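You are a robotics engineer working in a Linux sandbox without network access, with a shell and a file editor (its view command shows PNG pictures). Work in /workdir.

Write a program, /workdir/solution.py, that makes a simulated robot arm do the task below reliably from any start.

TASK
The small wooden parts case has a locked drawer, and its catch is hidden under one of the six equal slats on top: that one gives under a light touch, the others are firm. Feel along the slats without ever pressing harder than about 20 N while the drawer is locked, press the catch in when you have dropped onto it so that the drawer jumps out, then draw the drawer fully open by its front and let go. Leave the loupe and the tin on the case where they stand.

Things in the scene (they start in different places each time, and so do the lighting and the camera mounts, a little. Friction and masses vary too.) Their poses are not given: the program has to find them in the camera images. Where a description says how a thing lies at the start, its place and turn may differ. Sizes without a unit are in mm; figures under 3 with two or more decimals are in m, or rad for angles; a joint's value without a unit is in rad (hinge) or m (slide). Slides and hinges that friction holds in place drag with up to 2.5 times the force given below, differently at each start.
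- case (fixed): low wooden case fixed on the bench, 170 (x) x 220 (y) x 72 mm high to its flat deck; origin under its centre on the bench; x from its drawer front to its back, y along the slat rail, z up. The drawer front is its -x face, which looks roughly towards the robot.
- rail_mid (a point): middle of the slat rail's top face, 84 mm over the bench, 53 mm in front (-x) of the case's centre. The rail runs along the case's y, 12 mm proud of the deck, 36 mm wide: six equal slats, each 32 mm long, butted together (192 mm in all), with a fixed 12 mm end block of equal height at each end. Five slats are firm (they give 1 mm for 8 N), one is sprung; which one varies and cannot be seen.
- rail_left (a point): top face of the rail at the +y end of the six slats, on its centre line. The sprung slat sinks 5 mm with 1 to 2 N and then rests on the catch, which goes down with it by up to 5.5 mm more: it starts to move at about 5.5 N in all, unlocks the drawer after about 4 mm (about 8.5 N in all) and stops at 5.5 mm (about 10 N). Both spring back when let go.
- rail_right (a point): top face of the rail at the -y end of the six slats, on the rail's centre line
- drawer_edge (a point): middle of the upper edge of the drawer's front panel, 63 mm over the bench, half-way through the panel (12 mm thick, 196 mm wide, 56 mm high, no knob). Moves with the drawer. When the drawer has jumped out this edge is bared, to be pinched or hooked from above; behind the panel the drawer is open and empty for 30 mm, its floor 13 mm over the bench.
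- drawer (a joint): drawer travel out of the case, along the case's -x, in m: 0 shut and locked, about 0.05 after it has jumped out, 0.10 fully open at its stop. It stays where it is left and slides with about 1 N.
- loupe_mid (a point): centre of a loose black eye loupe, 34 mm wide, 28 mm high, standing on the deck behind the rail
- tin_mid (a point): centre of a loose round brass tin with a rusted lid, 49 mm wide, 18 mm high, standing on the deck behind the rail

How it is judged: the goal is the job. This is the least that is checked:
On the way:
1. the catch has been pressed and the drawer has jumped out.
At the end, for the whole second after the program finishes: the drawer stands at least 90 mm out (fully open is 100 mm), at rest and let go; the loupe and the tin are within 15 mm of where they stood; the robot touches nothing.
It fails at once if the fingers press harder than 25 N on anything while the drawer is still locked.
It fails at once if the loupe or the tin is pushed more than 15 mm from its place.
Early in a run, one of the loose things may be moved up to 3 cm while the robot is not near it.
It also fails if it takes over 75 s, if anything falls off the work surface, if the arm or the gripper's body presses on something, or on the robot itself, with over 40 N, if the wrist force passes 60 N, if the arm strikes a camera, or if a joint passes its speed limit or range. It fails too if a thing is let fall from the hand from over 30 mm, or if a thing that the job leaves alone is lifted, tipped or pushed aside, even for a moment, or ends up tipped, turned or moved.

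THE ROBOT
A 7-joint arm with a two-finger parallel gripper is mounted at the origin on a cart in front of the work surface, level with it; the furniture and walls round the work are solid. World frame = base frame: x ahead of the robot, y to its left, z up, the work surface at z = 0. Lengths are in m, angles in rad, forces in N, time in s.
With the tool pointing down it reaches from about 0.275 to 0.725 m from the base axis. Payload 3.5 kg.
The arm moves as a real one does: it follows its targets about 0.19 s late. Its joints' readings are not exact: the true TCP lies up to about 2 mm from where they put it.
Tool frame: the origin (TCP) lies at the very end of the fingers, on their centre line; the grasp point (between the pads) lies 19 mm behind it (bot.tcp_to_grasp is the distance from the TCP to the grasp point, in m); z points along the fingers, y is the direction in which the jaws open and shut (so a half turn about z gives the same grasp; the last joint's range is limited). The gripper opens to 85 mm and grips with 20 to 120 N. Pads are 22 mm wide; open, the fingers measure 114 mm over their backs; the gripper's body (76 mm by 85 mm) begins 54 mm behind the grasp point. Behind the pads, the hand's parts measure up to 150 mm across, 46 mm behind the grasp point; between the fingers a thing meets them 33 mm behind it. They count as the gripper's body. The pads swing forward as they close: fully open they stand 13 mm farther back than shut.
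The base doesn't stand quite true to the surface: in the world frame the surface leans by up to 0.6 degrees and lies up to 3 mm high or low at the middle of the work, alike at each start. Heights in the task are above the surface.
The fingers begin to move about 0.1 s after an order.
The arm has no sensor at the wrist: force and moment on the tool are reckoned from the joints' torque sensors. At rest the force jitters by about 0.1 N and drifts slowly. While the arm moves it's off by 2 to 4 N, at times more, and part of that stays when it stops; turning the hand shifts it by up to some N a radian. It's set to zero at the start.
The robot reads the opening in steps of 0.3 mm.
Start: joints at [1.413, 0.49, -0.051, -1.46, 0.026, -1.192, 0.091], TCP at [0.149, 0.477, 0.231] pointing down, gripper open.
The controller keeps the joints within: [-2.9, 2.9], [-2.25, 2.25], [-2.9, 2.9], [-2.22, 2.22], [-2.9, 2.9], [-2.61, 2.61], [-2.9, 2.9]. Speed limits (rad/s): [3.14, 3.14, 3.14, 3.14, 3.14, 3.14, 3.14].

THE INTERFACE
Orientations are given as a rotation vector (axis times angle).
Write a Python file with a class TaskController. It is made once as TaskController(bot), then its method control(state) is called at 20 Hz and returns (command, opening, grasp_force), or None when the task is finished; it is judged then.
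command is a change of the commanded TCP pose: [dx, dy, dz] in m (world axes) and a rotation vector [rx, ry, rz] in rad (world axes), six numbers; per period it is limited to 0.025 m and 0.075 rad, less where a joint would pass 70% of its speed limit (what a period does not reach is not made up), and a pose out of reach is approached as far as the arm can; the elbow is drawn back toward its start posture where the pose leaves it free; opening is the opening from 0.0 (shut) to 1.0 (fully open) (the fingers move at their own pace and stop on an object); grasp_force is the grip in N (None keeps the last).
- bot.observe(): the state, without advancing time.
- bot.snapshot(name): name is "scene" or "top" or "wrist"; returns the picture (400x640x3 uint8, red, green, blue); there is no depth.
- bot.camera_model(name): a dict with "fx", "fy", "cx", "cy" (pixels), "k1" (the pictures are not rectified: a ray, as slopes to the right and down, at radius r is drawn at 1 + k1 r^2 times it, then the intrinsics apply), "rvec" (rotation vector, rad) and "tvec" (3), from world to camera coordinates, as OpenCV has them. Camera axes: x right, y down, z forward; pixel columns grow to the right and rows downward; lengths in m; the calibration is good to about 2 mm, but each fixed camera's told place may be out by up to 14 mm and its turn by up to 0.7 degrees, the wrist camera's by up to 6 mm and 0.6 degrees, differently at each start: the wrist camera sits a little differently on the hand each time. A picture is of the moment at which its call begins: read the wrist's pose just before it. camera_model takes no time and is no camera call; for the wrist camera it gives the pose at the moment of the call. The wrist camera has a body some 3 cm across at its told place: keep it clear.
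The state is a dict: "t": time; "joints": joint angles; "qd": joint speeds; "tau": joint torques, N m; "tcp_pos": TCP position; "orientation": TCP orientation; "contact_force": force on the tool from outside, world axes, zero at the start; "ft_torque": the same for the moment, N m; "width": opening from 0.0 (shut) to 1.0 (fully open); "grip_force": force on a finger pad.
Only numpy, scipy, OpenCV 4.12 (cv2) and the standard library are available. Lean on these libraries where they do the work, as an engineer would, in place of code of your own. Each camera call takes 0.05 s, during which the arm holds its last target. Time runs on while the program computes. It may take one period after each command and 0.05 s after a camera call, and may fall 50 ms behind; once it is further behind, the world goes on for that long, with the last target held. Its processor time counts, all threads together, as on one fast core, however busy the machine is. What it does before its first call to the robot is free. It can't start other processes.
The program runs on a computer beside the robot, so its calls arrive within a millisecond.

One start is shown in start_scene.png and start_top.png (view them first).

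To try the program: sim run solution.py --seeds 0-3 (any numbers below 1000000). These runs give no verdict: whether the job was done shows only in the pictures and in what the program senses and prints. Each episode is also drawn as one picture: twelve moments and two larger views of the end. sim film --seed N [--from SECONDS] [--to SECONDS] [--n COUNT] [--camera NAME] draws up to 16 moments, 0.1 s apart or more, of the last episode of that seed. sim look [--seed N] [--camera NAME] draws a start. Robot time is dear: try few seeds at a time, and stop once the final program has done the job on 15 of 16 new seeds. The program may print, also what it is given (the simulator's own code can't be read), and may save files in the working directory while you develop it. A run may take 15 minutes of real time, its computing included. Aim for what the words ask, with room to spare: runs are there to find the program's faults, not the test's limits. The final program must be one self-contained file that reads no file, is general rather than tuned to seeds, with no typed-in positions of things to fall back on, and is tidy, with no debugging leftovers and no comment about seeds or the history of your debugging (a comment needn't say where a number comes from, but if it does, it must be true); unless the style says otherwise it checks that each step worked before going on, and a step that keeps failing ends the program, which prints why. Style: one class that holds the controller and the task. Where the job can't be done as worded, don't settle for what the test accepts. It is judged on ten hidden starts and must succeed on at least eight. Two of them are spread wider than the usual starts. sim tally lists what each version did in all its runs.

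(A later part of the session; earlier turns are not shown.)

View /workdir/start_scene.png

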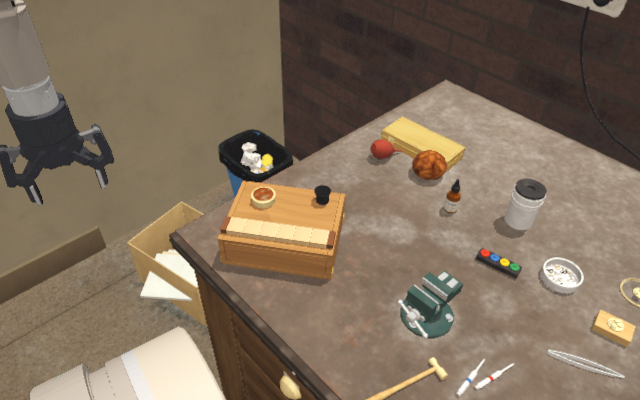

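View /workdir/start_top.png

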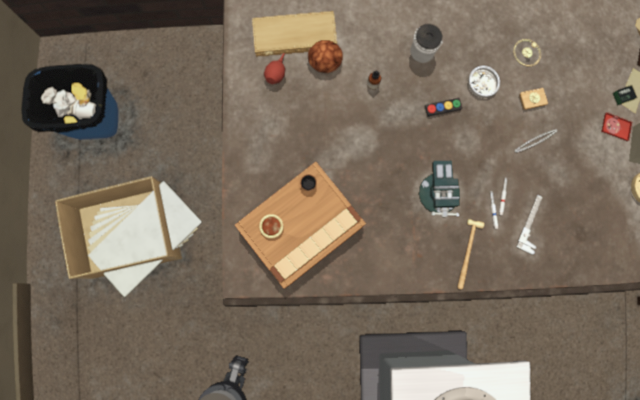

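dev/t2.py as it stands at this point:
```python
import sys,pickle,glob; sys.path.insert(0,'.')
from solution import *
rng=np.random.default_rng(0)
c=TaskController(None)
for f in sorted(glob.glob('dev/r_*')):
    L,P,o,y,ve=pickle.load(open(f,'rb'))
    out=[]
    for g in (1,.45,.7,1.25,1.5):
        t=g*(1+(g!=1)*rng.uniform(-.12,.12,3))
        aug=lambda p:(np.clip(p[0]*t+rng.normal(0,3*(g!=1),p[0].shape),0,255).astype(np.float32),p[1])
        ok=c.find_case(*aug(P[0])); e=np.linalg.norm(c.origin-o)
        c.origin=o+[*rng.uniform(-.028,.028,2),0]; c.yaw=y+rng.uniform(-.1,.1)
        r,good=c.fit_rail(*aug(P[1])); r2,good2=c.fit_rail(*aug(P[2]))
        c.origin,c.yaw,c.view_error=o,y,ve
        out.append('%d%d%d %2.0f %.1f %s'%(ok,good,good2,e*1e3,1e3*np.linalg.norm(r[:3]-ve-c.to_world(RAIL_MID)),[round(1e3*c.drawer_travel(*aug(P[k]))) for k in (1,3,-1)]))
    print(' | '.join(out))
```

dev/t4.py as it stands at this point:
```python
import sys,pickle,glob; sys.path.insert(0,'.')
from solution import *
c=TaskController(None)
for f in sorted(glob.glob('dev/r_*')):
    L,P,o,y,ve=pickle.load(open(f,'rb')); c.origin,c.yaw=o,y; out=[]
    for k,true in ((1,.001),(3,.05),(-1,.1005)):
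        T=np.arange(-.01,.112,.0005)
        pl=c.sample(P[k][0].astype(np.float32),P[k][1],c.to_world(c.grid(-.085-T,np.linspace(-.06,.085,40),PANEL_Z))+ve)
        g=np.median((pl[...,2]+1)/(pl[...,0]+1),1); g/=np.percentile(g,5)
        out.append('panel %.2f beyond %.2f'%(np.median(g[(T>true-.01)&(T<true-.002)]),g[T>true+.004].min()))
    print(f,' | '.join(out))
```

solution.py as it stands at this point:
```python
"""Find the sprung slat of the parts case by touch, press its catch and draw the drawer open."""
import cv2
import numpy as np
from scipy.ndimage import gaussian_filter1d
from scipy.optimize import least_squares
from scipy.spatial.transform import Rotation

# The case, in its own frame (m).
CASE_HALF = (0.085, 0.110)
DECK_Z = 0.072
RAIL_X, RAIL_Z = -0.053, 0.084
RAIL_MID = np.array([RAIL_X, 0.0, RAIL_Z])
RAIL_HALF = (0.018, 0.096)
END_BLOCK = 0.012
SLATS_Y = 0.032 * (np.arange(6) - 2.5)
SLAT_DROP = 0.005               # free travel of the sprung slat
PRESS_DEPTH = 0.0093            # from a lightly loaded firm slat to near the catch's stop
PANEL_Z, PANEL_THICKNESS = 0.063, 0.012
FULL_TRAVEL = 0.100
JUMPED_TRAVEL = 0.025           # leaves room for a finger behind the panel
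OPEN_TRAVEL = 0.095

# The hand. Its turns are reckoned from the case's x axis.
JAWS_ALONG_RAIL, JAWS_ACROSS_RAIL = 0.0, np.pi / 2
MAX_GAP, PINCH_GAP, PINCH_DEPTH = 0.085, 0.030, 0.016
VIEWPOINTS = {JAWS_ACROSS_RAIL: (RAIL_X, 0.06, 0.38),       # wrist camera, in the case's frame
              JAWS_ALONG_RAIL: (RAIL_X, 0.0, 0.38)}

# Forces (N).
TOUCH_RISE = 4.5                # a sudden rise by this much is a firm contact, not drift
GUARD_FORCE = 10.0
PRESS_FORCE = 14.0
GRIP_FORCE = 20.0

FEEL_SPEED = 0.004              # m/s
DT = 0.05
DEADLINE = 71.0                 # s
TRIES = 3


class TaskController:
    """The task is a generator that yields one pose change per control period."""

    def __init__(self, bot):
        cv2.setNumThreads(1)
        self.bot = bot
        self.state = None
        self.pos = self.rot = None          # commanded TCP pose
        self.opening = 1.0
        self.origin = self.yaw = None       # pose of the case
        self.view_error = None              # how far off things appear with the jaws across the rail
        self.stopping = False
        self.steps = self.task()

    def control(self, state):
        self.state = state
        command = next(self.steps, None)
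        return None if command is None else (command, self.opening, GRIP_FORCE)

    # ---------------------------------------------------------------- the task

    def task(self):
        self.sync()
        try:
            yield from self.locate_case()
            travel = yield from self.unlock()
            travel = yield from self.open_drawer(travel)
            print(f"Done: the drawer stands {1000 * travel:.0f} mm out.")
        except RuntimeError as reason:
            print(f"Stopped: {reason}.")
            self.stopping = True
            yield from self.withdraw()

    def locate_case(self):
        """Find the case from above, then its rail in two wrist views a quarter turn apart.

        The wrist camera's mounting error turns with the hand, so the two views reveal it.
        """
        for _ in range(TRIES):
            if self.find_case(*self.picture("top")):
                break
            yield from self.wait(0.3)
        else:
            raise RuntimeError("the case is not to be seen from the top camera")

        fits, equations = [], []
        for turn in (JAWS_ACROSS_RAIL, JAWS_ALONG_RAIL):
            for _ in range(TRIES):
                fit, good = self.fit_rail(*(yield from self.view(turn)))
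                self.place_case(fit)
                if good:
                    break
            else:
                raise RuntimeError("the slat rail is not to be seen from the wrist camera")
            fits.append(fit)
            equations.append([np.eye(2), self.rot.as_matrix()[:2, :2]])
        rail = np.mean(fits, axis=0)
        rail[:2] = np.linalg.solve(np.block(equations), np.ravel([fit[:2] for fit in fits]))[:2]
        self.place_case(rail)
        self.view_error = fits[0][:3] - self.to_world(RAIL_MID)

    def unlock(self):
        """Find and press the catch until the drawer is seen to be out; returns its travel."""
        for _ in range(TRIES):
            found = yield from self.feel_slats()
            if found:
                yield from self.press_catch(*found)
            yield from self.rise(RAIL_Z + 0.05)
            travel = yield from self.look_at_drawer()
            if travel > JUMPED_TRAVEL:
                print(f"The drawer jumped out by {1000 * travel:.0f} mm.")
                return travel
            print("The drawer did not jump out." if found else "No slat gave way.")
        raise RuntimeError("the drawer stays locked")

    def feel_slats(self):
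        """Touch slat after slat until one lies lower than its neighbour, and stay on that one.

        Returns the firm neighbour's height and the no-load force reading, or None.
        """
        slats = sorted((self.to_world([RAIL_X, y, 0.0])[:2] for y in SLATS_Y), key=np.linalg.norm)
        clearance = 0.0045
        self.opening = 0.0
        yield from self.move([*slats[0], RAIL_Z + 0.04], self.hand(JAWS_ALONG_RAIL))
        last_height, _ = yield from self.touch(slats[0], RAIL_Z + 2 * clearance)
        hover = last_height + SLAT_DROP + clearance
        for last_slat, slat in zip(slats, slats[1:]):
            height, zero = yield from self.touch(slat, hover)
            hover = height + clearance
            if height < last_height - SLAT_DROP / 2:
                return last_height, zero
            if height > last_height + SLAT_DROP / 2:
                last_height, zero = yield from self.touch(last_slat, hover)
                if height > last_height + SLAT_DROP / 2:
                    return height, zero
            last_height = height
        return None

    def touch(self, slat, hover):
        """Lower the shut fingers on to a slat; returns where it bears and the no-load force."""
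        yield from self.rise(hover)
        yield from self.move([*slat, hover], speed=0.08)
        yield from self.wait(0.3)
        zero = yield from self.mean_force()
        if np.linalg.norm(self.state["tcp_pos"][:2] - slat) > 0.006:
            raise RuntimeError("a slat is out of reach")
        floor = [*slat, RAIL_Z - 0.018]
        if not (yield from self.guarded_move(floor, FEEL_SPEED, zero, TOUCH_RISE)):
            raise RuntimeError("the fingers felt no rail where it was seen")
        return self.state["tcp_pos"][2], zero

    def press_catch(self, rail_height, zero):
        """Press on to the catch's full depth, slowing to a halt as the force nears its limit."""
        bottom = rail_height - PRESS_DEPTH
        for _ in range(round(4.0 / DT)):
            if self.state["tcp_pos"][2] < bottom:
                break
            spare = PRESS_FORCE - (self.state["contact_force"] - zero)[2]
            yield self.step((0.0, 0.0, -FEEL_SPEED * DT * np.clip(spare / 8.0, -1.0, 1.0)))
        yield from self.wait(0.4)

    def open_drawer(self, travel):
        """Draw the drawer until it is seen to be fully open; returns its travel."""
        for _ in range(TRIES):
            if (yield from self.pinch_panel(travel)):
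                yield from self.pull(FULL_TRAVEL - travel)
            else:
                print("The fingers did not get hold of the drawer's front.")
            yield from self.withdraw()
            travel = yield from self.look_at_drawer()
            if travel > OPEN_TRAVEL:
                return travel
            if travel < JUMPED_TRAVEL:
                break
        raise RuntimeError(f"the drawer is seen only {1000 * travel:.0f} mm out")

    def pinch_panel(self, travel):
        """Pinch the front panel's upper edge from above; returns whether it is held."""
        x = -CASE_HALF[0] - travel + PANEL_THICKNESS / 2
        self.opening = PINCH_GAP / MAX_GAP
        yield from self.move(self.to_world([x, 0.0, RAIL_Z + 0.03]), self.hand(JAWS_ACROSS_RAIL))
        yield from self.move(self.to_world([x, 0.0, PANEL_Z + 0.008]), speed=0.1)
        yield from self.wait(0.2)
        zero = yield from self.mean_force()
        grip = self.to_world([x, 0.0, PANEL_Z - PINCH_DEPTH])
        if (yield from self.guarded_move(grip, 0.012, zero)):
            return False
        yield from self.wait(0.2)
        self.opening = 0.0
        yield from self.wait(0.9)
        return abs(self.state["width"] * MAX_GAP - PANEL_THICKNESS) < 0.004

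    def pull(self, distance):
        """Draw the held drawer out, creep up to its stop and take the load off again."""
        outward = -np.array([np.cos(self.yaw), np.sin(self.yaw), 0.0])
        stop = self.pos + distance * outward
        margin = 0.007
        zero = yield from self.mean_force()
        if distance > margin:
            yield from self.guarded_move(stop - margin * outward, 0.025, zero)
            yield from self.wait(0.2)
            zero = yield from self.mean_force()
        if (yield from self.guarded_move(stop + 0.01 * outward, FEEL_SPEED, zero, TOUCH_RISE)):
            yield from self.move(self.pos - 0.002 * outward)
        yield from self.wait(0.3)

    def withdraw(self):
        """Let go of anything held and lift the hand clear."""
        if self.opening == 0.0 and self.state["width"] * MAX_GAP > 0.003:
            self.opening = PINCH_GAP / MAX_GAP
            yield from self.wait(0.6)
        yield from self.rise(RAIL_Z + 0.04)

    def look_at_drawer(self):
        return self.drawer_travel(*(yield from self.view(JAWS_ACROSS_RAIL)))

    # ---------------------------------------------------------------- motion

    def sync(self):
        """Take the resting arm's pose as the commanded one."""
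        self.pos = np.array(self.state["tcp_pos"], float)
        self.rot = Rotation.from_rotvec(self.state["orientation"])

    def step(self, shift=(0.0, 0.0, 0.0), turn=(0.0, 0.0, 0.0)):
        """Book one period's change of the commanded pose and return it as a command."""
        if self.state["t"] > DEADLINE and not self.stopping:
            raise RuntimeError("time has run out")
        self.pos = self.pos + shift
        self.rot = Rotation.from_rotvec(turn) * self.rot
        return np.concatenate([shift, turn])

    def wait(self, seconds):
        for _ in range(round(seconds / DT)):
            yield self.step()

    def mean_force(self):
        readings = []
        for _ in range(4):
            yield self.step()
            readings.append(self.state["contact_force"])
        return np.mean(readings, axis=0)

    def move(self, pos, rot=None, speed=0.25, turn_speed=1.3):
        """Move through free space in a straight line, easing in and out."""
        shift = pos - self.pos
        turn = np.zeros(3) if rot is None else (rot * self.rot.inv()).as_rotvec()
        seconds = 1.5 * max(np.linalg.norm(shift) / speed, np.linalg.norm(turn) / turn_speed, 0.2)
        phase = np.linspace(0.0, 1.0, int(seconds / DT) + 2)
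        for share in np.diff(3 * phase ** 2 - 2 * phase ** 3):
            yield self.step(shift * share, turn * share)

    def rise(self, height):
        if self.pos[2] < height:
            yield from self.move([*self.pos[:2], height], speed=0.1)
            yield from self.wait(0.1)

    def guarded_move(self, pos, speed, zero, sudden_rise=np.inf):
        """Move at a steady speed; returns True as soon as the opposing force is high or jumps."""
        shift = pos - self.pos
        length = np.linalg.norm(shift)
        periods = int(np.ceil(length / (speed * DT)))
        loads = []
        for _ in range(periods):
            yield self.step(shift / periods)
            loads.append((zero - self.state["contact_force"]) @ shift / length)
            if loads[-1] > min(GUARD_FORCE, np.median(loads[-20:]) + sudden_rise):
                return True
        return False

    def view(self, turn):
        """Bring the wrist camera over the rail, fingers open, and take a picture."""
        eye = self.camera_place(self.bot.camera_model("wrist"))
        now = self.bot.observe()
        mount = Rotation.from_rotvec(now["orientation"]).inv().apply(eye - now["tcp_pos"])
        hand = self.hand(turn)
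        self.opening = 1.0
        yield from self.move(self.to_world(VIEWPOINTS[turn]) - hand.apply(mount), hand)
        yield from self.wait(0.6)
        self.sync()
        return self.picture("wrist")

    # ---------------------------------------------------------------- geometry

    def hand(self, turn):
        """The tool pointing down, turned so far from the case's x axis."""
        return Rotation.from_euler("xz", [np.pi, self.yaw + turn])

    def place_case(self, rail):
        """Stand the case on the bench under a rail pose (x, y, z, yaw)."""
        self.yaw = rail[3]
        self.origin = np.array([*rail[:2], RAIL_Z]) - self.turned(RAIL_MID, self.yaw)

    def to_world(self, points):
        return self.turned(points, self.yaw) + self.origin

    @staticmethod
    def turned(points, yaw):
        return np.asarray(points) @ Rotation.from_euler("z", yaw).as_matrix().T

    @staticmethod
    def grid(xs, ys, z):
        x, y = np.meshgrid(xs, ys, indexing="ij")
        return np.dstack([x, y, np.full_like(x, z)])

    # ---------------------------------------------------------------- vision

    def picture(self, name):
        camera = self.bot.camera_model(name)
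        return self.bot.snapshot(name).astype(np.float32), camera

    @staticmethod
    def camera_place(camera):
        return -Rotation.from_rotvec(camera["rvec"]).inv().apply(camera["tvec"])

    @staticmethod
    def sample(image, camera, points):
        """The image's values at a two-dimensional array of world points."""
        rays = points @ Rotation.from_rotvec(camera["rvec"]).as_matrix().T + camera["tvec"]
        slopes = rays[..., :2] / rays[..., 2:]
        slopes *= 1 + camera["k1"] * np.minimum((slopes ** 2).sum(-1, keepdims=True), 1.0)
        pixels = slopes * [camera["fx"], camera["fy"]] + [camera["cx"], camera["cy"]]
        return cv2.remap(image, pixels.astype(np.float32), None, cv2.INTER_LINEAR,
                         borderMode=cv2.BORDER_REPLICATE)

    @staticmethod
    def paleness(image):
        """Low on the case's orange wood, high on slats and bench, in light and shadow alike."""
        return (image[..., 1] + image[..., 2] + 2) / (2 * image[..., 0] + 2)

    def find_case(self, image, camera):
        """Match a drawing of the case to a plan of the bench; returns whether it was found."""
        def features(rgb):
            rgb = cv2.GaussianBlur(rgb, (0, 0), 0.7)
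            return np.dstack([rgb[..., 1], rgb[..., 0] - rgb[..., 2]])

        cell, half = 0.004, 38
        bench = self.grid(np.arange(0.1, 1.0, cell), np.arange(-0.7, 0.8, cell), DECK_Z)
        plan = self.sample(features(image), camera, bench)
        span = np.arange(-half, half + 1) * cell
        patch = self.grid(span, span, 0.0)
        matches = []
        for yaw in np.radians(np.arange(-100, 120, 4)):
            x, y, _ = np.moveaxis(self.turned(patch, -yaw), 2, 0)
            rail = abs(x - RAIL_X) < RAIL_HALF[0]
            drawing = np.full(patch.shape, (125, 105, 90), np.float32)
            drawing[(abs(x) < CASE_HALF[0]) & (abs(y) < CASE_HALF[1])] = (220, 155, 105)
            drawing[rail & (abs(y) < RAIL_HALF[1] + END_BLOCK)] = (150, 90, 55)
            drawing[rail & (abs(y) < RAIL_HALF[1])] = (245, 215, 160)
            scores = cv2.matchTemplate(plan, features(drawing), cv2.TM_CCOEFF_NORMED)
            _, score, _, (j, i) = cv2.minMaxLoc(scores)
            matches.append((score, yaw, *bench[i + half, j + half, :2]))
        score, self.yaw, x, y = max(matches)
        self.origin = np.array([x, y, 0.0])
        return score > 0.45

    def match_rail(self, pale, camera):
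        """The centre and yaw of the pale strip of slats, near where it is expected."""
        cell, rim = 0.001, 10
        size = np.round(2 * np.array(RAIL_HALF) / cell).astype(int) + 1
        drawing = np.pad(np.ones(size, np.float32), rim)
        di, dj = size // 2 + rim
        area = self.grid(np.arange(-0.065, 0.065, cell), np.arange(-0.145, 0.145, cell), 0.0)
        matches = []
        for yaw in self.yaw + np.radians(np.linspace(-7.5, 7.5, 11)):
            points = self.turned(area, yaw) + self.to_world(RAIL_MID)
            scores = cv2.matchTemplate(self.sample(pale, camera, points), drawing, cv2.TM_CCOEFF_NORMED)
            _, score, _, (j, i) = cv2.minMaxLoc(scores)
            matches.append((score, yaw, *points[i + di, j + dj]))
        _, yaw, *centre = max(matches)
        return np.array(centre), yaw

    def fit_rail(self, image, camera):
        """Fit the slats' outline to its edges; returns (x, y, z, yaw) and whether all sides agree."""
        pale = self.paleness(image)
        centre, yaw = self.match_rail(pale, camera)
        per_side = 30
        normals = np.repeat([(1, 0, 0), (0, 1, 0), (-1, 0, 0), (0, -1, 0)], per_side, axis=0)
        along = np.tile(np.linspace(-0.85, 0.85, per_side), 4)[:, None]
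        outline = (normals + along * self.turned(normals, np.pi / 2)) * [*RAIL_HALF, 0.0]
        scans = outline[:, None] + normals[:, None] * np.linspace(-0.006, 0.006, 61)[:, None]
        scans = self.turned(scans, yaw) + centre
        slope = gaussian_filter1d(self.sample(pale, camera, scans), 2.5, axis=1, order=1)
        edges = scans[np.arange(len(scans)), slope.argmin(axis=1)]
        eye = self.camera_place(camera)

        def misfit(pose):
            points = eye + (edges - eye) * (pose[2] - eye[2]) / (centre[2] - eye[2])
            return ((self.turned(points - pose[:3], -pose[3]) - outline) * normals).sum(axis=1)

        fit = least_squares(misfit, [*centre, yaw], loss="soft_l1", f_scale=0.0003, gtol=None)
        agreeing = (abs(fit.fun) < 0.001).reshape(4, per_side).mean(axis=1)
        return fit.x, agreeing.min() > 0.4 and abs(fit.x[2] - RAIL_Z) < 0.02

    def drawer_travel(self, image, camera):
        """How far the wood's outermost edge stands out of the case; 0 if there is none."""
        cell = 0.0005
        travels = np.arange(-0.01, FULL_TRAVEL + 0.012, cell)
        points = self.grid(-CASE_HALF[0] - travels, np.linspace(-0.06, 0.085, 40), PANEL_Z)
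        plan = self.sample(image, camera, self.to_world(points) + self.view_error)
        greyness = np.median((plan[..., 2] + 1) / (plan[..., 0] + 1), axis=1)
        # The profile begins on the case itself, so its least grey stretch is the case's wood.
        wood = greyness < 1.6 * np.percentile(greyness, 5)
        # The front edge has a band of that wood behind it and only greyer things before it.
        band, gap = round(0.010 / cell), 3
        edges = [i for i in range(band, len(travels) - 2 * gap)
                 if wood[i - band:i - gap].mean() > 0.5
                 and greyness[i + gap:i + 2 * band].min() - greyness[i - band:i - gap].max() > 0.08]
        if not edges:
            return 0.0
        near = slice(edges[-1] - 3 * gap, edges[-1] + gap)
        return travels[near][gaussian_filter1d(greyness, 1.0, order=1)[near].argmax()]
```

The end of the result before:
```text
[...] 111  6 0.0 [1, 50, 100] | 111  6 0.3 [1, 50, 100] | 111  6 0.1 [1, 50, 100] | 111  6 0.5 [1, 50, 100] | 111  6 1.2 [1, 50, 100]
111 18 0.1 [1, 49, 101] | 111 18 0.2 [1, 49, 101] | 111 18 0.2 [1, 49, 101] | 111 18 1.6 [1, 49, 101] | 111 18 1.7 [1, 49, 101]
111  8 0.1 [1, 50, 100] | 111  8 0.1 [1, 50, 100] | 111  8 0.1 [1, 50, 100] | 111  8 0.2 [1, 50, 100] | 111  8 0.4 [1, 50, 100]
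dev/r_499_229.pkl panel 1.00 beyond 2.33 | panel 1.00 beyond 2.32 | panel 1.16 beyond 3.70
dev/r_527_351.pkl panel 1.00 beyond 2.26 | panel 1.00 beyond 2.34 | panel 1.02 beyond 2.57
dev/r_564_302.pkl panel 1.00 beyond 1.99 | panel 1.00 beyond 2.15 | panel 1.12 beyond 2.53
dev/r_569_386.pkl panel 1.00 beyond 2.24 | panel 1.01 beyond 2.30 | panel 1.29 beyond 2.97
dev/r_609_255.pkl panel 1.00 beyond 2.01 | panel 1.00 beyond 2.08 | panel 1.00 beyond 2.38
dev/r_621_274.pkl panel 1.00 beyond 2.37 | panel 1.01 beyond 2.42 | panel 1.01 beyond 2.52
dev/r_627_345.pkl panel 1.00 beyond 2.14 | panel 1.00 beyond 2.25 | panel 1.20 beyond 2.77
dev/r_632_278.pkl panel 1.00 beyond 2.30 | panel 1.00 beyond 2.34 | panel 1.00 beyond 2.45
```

```bash
cd /workdir; python3 - <<'E'
s=open('solution.py').read()
s=s.replace("# The profile begins on the case itself, so its least grey stretch is the case's wood.","# The profile begins on the deck in front of the rail, which gives the wood's colour.")
s=s.replace("np.percentile(greyness, 5)","np.median(greyness[travels < 0])")
open('solution.py','w').write(s)
E
sed -i 's/np.percentile(g,5)/np.median(g[T<0])/' dev/t4.py; python3 dev/t4.py; python3 dev/t2.py
```

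```text
dev/r_499_229.pkl panel 1.00 beyond 2.33 | panel 1.00 beyond 2.32 | panel 1.00 beyond 3.19
dev/r_527_351.pkl panel 1.00 beyond 2.26 | panel 0.97 beyond 2.26 | panel 0.94 beyond 2.37
dev/r_564_302.pkl panel 1.00 beyond 2.00 | panel 0.98 beyond 2.12 | panel 0.98 beyond 2.20
dev/r_569_386.pkl panel 1.00 beyond 2.24 | panel 1.00 beyond 2.29 | panel 1.00 beyond 2.31
dev/r_609_255.pkl panel 1.00 beyond 2.01 | panel 0.96 beyond 1.99 | panel 0.98 beyond 2.34
dev/r_621_274.pkl panel 1.00 beyond 2.37 | panel 1.01 beyond 2.42 | panel 1.00 beyond 2.51
dev/r_627_345.pkl panel 1.00 beyond 2.15 | panel 0.99 beyond 2.23 | panel 0.99 beyond 2.29
dev/r_632_278.pkl panel 1.00 beyond 2.30 | panel 0.99 beyond 2.32 | panel 0.97 beyond 2.38
111 11 0.1 [2, 49, 100] | 111 11 0.3 [2, 49, 100] | 111 11 0.2 [2, 49, 100] | 111 14 0.5 [2, 49, 100] | 111 14 0.5 [2, 49, 100]
111 20 0.0 [2, 49, 101] | 101 20 3.2 [2, 49, 101] | 111 20 0.7 [2, 49, 101] | 111 20 0.8 [2, 49, 101] | 111 20 1.1 [2, 49, 101]
111 13 0.1 [1, 50, 101] | 111 13 0.2 [1, 50, 101] | 111 13 0.2 [1, 50, 101] | 111 13 0.6 [1, 50, 101] | 111 13 0.2 [1, 50, 101]
111  7 0.1 [2, 50, 100] | 111  7 0.1 [2, 50, 100] | 111  7 0.0 [2, 50, 100] | 111  7 2.1 [2, 50, 100] | 111  7 1.6 [2, 50, 100]
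111 19 0.0 [2, 50, 101] | 111 19 0.6 [2, 50, 101] | 111 19 0.2 [2, 50, 101] | 111 19 0.1 [2, 50, 101] | 111 19 0.4 [2, 50, 101]
111  6 0.0 [1, 50, 100] | 111  6 0.3 [1, 50, 100] | 111  6 0.1 [1, 50, 100] | 111  6 0.5 [1, 50, 100] | 111  6 1.2 [1, 50, 100]
111 18 0.1 [1, 49, 101] | 111 18 0.2 [1, 49, 101] | 111 18 0.2 [1, 49, 101] | 111 18 1.6 [1, 49, 101] | 111 18 1.7 [1, 49, 101]
111  8 0.1 [1, 50, 100] | 111  8 0.1 [1, 50, 100] | 111  8 0.1 [1, 50, 100] | 111  8 0.2 [1, 50, 100] | 111  8 0.4 [1, 50, 100]
```

```bash
cd /workdir; tail -20 solution.py; sim run solution.py --seeds 200-207 | grep -v -e drawn -e printed
```

```text
        return fit.x, agreeing.min() > 0.4 and abs(fit.x[2] - RAIL_Z) < 0.02

    def drawer_travel(self, image, camera):
        """How far the wood's outermost edge stands out of the case; 0 if there is none."""
        cell = 0.0005
        travels = np.arange(-0.01, FULL_TRAVEL + 0.012, cell)
        points = self.grid(-CASE_HALF[0] - travels, np.linspace(-0.06, 0.085, 40), PANEL_Z)
        plan = self.sample(image, camera, self.to_world(points) + self.view_error)
        greyness = np.median((plan[..., 2] + 1) / (plan[..., 0] + 1), axis=1)
        # The profile begins on the deck in front of the rail, which gives the wood's colour.
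        wood = greyness < 1.6 * np.median(greyness[travels < 0])
        # The front edge has a band of that wood behind it and only greyer things before it.
        band, gap = round(0.010 / cell), 3
        edges = [i for i in range(band, len(travels) - 2 * gap)
                 if wood[i - band:i - gap].mean() > 0.5
                 and greyness[i + gap:i + 2 * band].min() - greyness[i - band:i - gap].max() > 0.08]
        if not edges:
            return 0.0
        near = slice(edges[-1] - 3 * gap, edges[-1] + gap)
        return travels[near][gaussian_filter1d(greyness, 1.0, order=1)[near].argmax()]
seed 200: ran (50.22 s, 0.27 s of it while the program computed)
  peaks (forces smoothed over 0.04 s; joint_speed as a share of its limit): {'wrist_N': 12.37, 'joint_speed': 0.41}
    The drawer jumped out by 50 mm.
    Done: the drawer stands 101 mm out.
seed 201: ran (44.03 s, 0.28 s of it while the program computed)
  peaks (forces smoothed over 0.04 s; joint_speed as a share of its limit): {'wrist_N': 13.54, 'joint_speed': 0.39}
    The drawer jumped out by 49 mm.
    Done: the drawer stands 100 mm out.
seed 202: ran (50.26 s, 0.26 s of it while the program computed)
  peaks (forces smoothed over 0.04 s; joint_speed as a share of its limit): {'wrist_N': 15.26, 'joint_speed': 0.42}
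    The drawer jumped out by 51 mm.
    Done: the drawer stands 100 mm out.
seed 203: ran (50.78 s, 0.23 s of it while the program computed)
  peaks (forces smoothed over 0.04 s; joint_speed as a share of its limit): {'wrist_N': 14.24, 'joint_speed': 0.41}
    The drawer jumped out by 52 mm.
    Done: the drawer stands 101 mm out.
seed 204: ran (37.93 s, 0.23 s of it while the program computed)
  peaks (forces smoothed over 0.04 s; joint_speed as a share of its limit): {'wrist_N': 12.31, 'joint_speed': 0.4}
    The drawer jumped out by 50 mm.
    Done: the drawer stands 100 mm out.
seed 205: ran (38.24 s, 0.24 s of it while the program computed)
  peaks (forces smoothed over 0.04 s; joint_speed as a share of its limit): {'wrist_N': 17.6, 'joint_speed': 0.4}
    The drawer jumped out by 51 mm.
    Done: the drawer stands 100 mm out.
seed 206: ran (41.51 s, 0.26 s of it while the program computed)
  peaks (forces smoothed over 0.04 s; joint_speed as a share of its limit): {'wrist_N': 12.78, 'joint_speed': 0.39}
    The drawer jumped out by 49 mm.
    Done: the drawer stands 101 mm out.
seed 207: ran (37.79 s, 0.24 s of it while the program computed)
  peaks (forces smoothed over 0.04 s; joint_speed as a share of its limit): {'wrist_N': 19.52, 'joint_speed': 0.4}
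    The drawer jumped out by 51 mm.
    Done: the drawer stands 101 mm out.
8 run
```

```bash
cd /workdir; cat solution.py dev/tail.py > dev/logged.py; sim run dev/logged.py --seeds 207; python3 -c "
import numpy as np,pickle,glob,os
np.set_printoptions(suppress=True,precision=1,linewidth=200)
L=pickle.load(open(max(glob.glob('dev/r_*'),key=os.path.getmtime),'rb'))[0]
for t in range(8,37):
    S=L[(L[:,0]>=t)&(L[:,0]<t+1)]; r=S[np.linalg.norm(S[:,7:10],axis=1).argmax()]; print(t,'z %.0f'%(r[6]*1e3),r[7:10],'gap %.0f'%(r[10]*85))"
```

```text
seed 207: ran (37.79 s, 0.24 s of it while the program computed)
  peaks (forces smoothed over 0.04 s; joint_speed as a share of its limit): {'wrist_N': 19.52, 'joint_speed': 0.4}
  printed:
    touch t 11.0 r 0.479 h 80.7
    touch t 16.4 r 0.492 h 76.3
    press 2.2s depth 9.7 Fmax 12.0 Fend 10.2
    The drawer jumped out by 51 mm.
    pull want 49.0 got 50.4 width 11.2
    Done: the drawer stands 101 mm out.
    dev/r_499_256.pkl yaw 0 viewerr [-4.   5.2 -2.3]
seed 207 drawn, picture: /workdir/pics/film_37_207.png
1 run
8 z 92 [-2.8 -2.6 -0.9] gap 0
9 z 88 [-3.2 -2.1 -0.9] gap 0
10 z 81 [-3.6 -1.5  2.9] gap 0
11 z 80 [-4.6 -1.2  6.6] gap 0
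12 z 90 [-2.9 -2.7 -1.1] gap 0
13 z 90 [-3.  -2.6 -0.8] gap 0
14 z 85 [-3.1 -1.9 -1.1] gap 0
15 z 78 [-3.6 -2.   1.2] gap 0
16 z 76 [-6.1 -2.3  9.3] gap 0
17 z 74 [-6.5 -1.9 10.9] gap 0
18 z 71 [-6.5 -1.4  9.3] gap 0
19 z 84 [-4.3 -1.9 -2.9] gap 0
20 z 155 [-2.4 -3.1 -2.4] gap 84
21 z 214 [-0.5 -2.5 -2. ] gap 85
22 z 239 [-1.  -0.3 -1.7] gap 85
23 z 119 [-0.6 -1.1 -2.1] gap 30
24 z 66 [ 0.5  0.6 -1. ] gap 30
25 z 59 [0.9 1.  0.1] gap 30
26 z 47 [-0.4 -0.9  3.3] gap 11
27 z 47 [ 1.4 -2.3 14.5] gap 11
28 z 47 [ 0.7 -4.5 15.2] gap 11
29 z 47 [ 0.8 -3.6 15.5] gap 11
30 z 47 [ 1.3 -3.3 15.4] gap 11
31 z 47 [ 1.  -2.9 18.4] gap 11
32 z 47 [ 2.6 -4.2 15.5] gap 11
33 z 47 [ 6.5 -4.7  4.5] gap 11
34 z 102 [ 0.5 -1.  -2.9] gap 30
35 z 169 [-0.4 -0.4 -2.4] gap 85
36 z 238 [-0.9 -0.9 -1.7] gap 85
```

```bash
cd /workdir; sim run solution.py --seeds 208-215 | grep -v -e drawn -e printed; python3 -c "
import cv2,numpy as np,glob
for n,rg in (('a',range(200,208)),('b',range(208,216))):
    T=[]
    for s in rg:
        im=cv2.imread(sorted(glob.glob(f'pics/film_*_{s}.png'))[0])
        c=lambda r,k: cv2.resize(im[r*225+55:r*225+175,k*300+70:k*300+230],(280,210),interpolation=cv2.INTER_CUBIC)
        t=np.hstack([np.vstack([c(0,0),c(2,3)]),cv2.resize(im[675:,:600],(560,420))]); cv2.putText(t,str(s),(5,20),0,.7,(0,255,255),2); T.append(t)
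    cv2.imwrite(f'dev/{n}.png',np.vstack([np.hstack(T[2*k:2*k+2]) for k in range(4)]))"; sim tally
```

View /workdir/dev/a.png

View /workdir/dev/b.png

```text
seed 208: ran (41.56 s, 0.26 s of it while the program computed)
  peaks (forces smoothed over 0.04 s; joint_speed as a share of its limit): {'wrist_N': 12.81, 'joint_speed': 0.4}
    The drawer jumped out by 51 mm.
    Done: the drawer stands 100 mm out.
seed 209: ran (44.92 s, 0.27 s of it while the program computed)
  peaks (forces smoothed over 0.04 s; joint_speed as a share of its limit): {'wrist_N': 14.33, 'joint_speed': 0.41}
    The drawer jumped out by 52 mm.
    Done: the drawer stands 101 mm out.
seed 210: ran (39.33 s, 0.28 s of it while the program computed)
  peaks (forces smoothed over 0.04 s; joint_speed as a share of its limit): {'wrist_N': 17.35, 'joint_speed': 0.39}
    The drawer jumped out by 51 mm.
    Done: the drawer stands 100 mm out.
seed 211: ran (41.68 s, 0.28 s of it while the program computed)
  peaks (forces smoothed over 0.04 s; joint_speed as a share of its limit): {'wrist_N': 12.66, 'joint_speed': 0.39}
    The drawer jumped out by 50 mm.
    Done: the drawer stands 101 mm out.
seed 212: ran (45.31 s, 0.26 s of it while the program computed)
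  peaks (forces smoothed over 0.04 s; joint_speed as a share of its limit): {'wrist_N': 12.86, 'joint_speed': 0.38}
    The drawer jumped out by 49 mm.
    Done: the drawer stands 101 mm out.
seed 213: ran (38.47 s, 0.27 s of it while the program computed)
  peaks (forces smoothed over 0.04 s; joint_speed as a share of its limit): {'wrist_N': 16.71, 'joint_speed': 0.4}
    The drawer jumped out by 50 mm.
    Done: the drawer stands 101 mm out.
seed 214: ran (41.15 s, 0.25 s of it while the program computed)
  peaks (forces smoothed over 0.04 s; joint_speed as a share of its limit): {'wrist_N': 14.45, 'joint_speed': 0.39}
    The drawer jumped out by 52 mm.
    Done: the drawer stands 100 mm out.
seed 215: ran (47.76 s, 0.26 s of it while the program computed)
  peaks (forces smoothed over 0.04 s; joint_speed as a share of its limit): {'wrist_N': 16.11, 'joint_speed': 0.4}
    The drawer jumped out by 50 mm.
    Done: the drawer stands 101 mm out.
8 run
version 1, dev/p0.py: 1 runs, on seeds 0; peak wrist force 0 N, highest fall 0 mm, largest shift of a thing to be left alone 0 mm
version 2, dev/p1.py: 2 runs, on seeds 1-2; peak wrist force 1 N, highest fall 0 mm, largest shift of a thing to be left alone 0 mm
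version 3, dev/p2.py: 1 runs, on seeds 3; peak wrist force 16 N, highest fall 0 mm, largest shift of a thing to be left alone 0 mm
version 4, dev/logged.py: 3 runs, on seeds 4-6; peak wrist force 15 N, highest fall 0 mm, largest shift of a thing to be left alone 0 mm
version 5, dev/logged.py: 4 runs, on seeds 1,19,22,30; peak wrist force 17 N, highest fall 0 mm, largest shift of a thing to be left alone 0 mm
version 6, solution.py: 16 runs, on seeds 100-115; peak wrist force 16 N, highest fall 0 mm, largest shift of a thing to be left alone 0 mm
version 7, dev/logged.py: 1 runs, on seeds 113; peak wrist force 16 N, highest fall 0 mm, largest shift of a thing to be left alone 0 mm
version 8, solution.py as it stands: 16 runs, on seeds 200-215; peak wrist force 20 N, highest fall 0 mm, largest shift of a thing to be left alone 0 mm
version 9, dev/logged.py: 1 runs, on seeds 207; peak wrist force 20 N, highest fall 0 mm, largest shift of a thing to be left alone 0 mm
```

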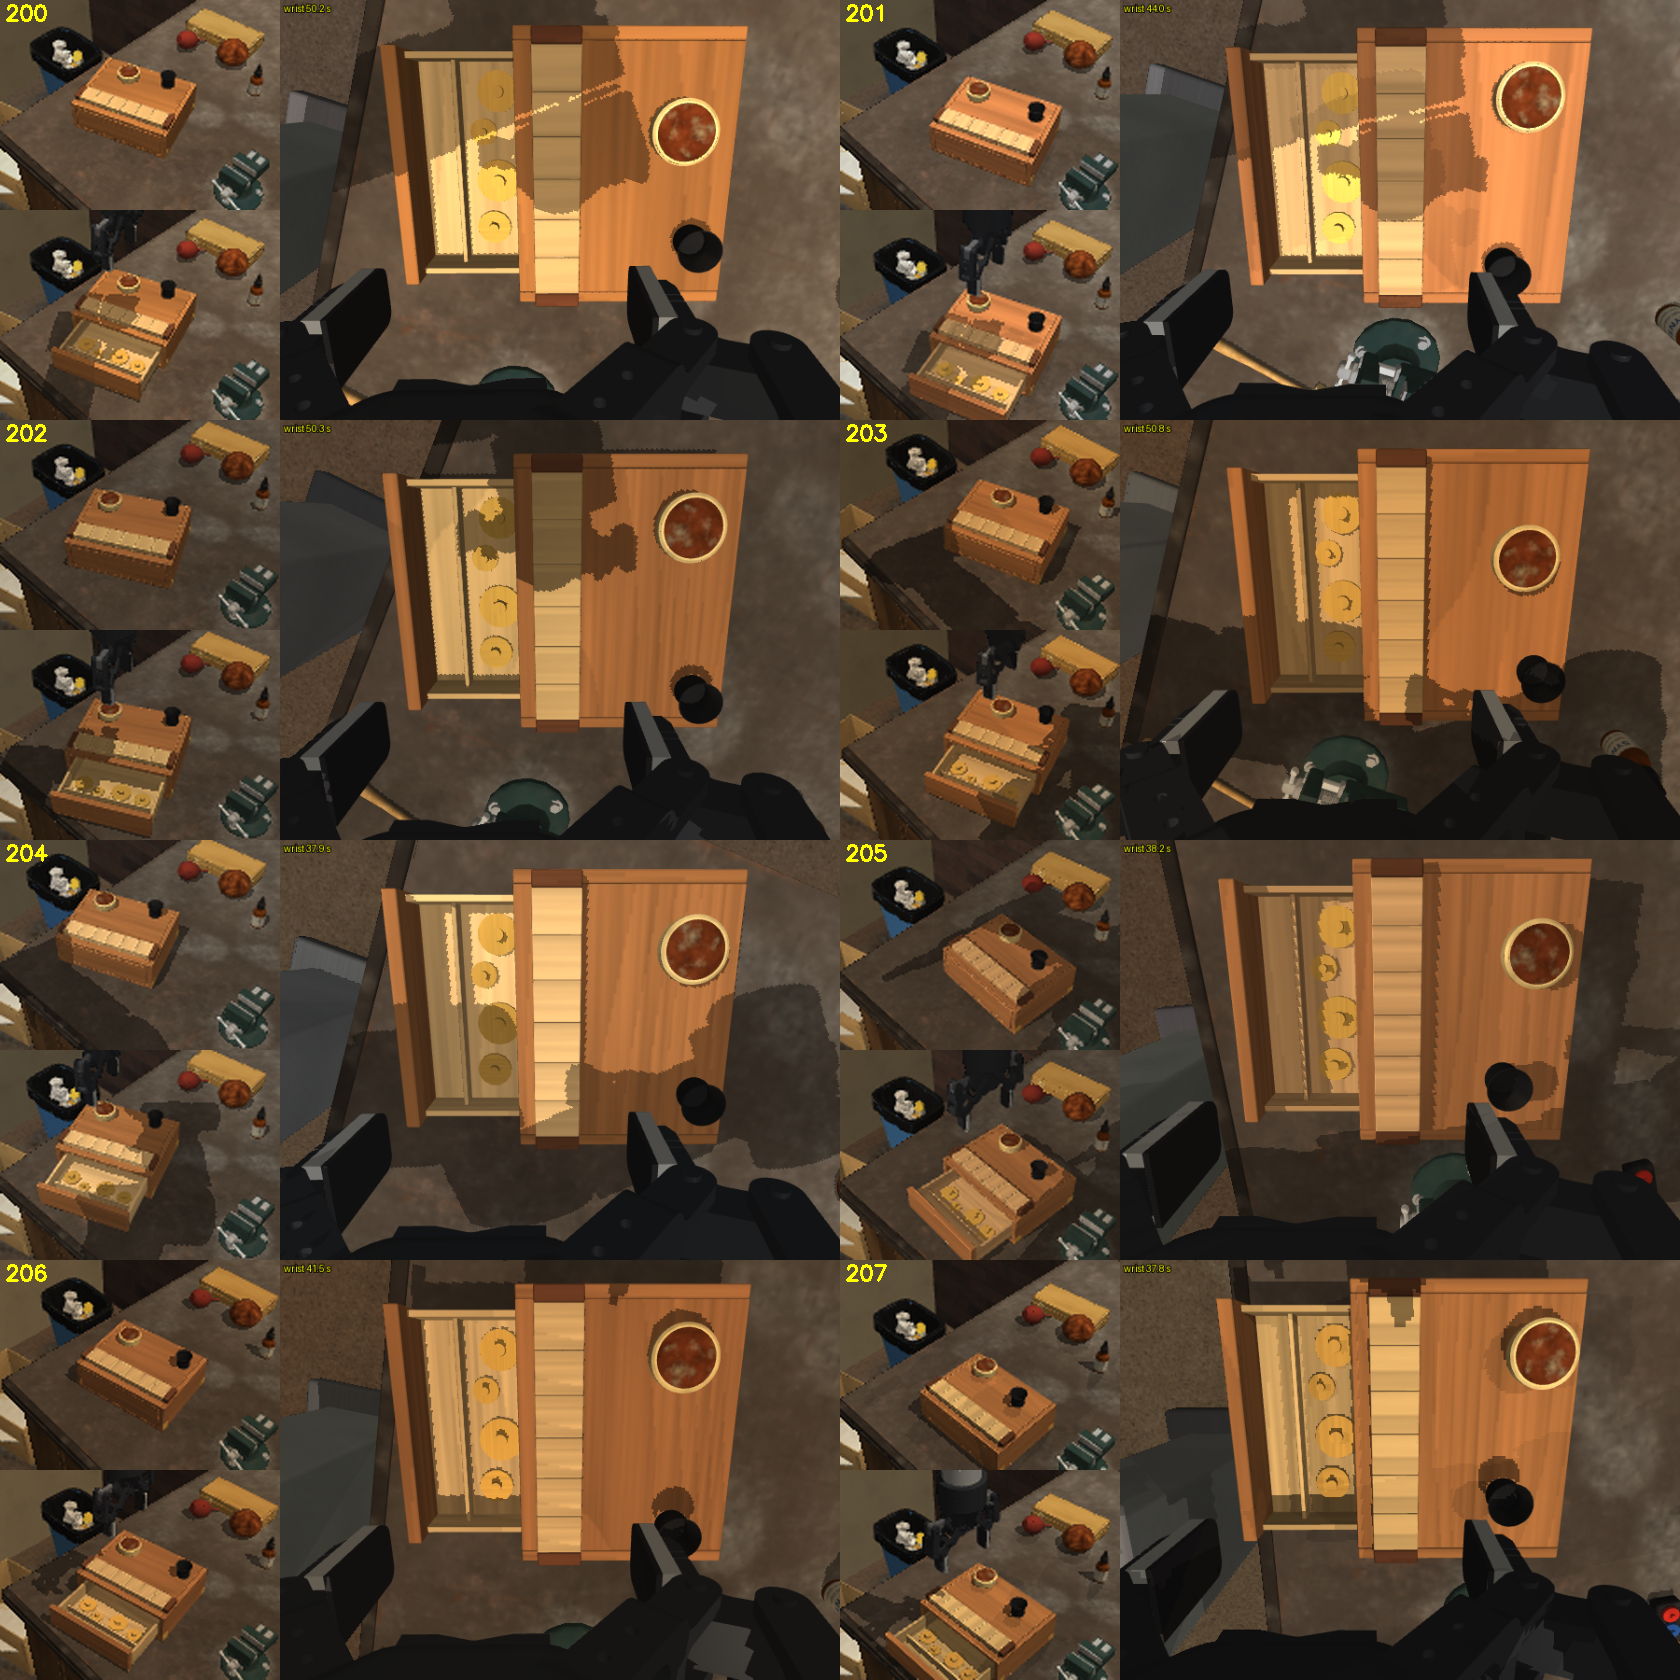

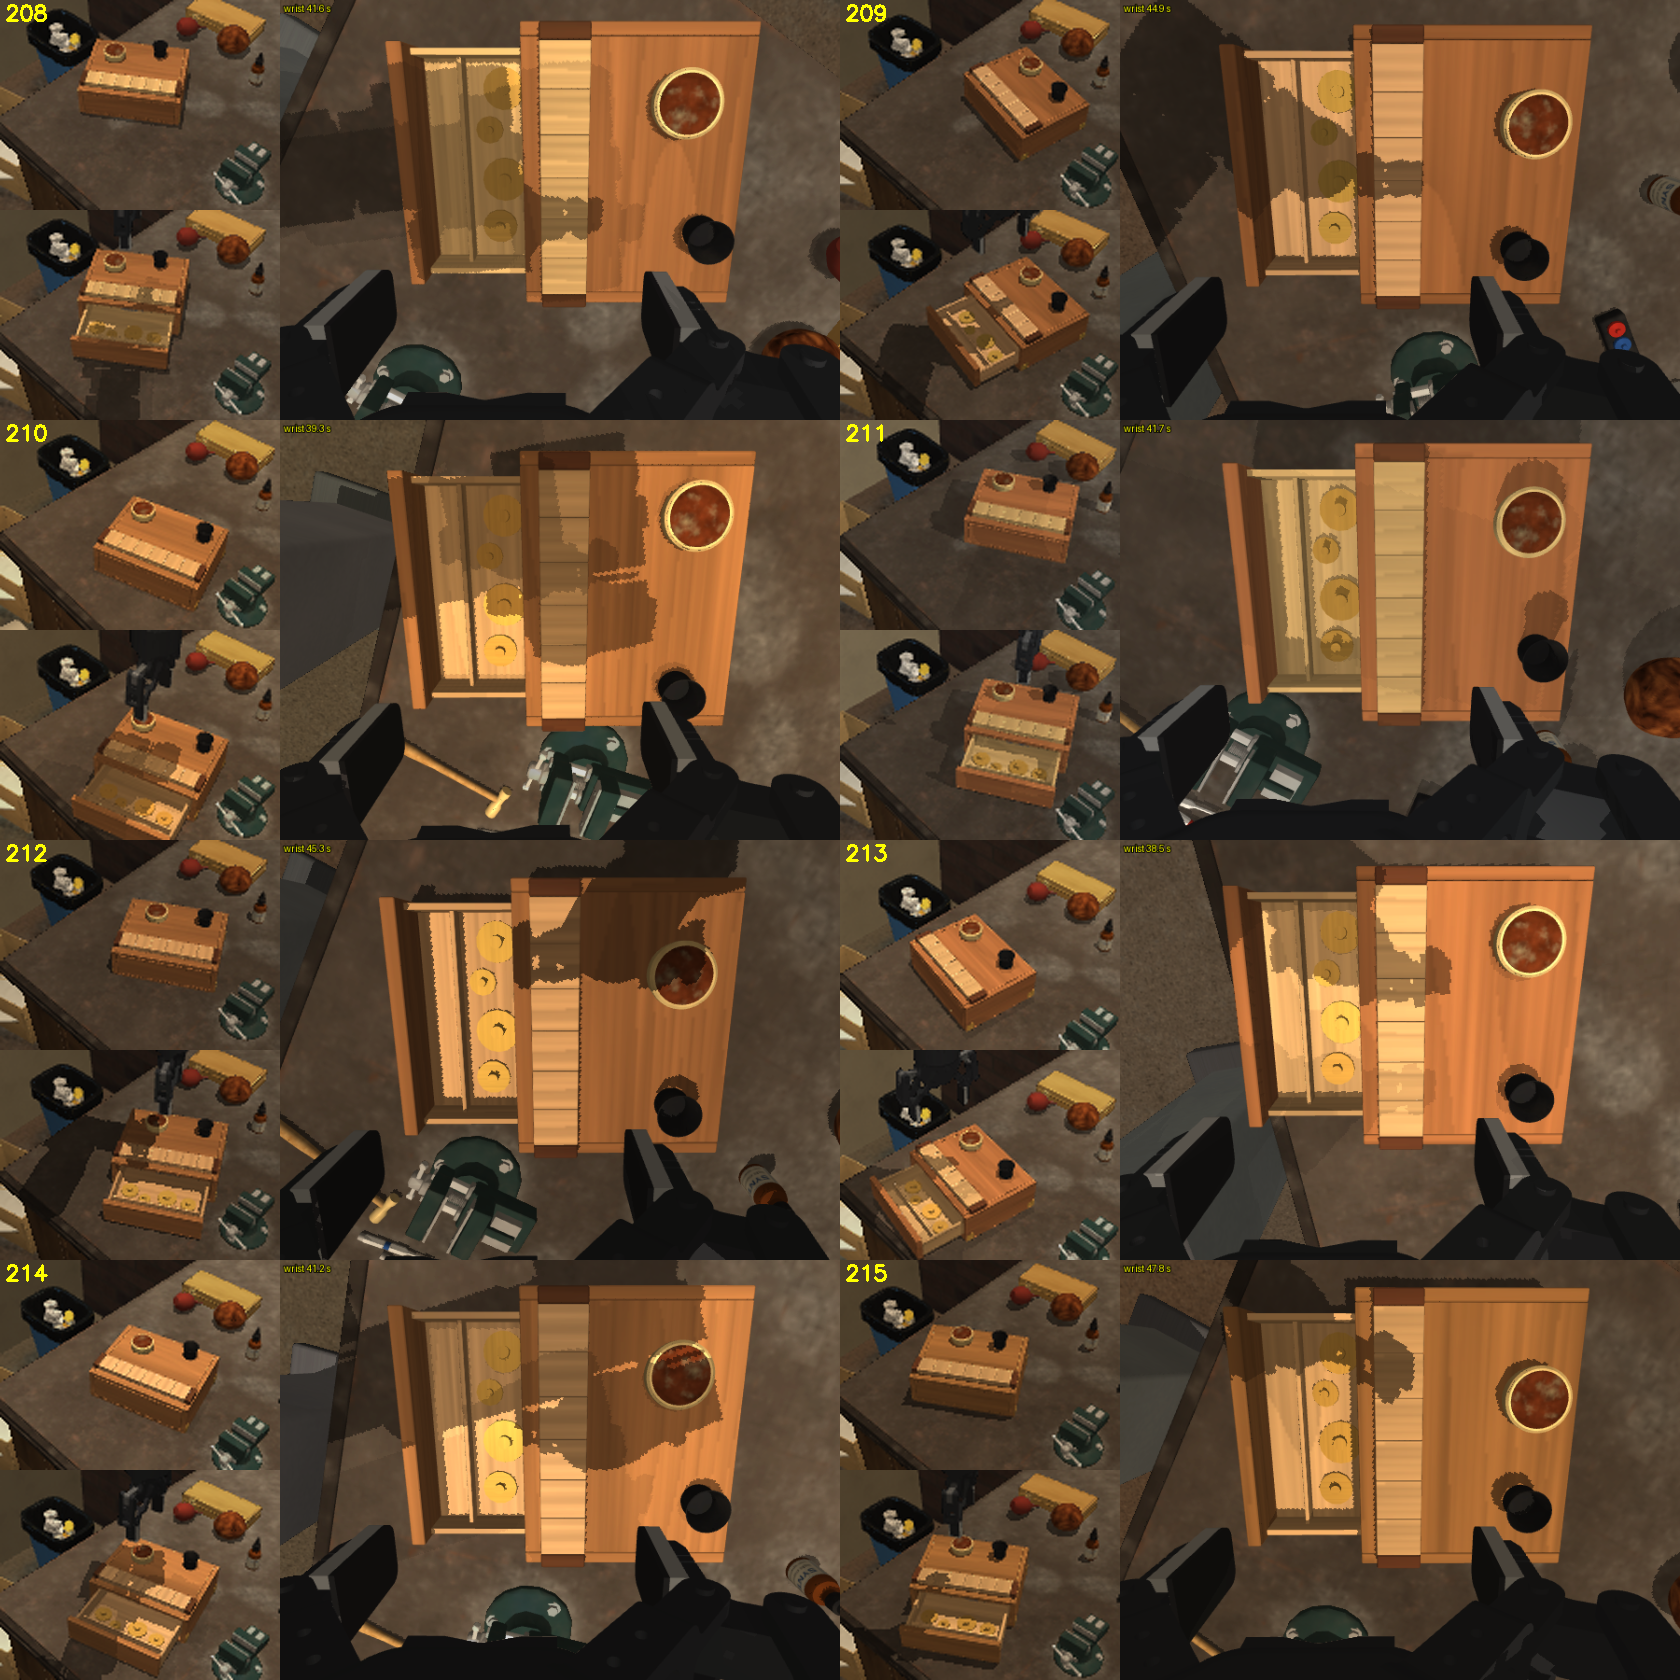

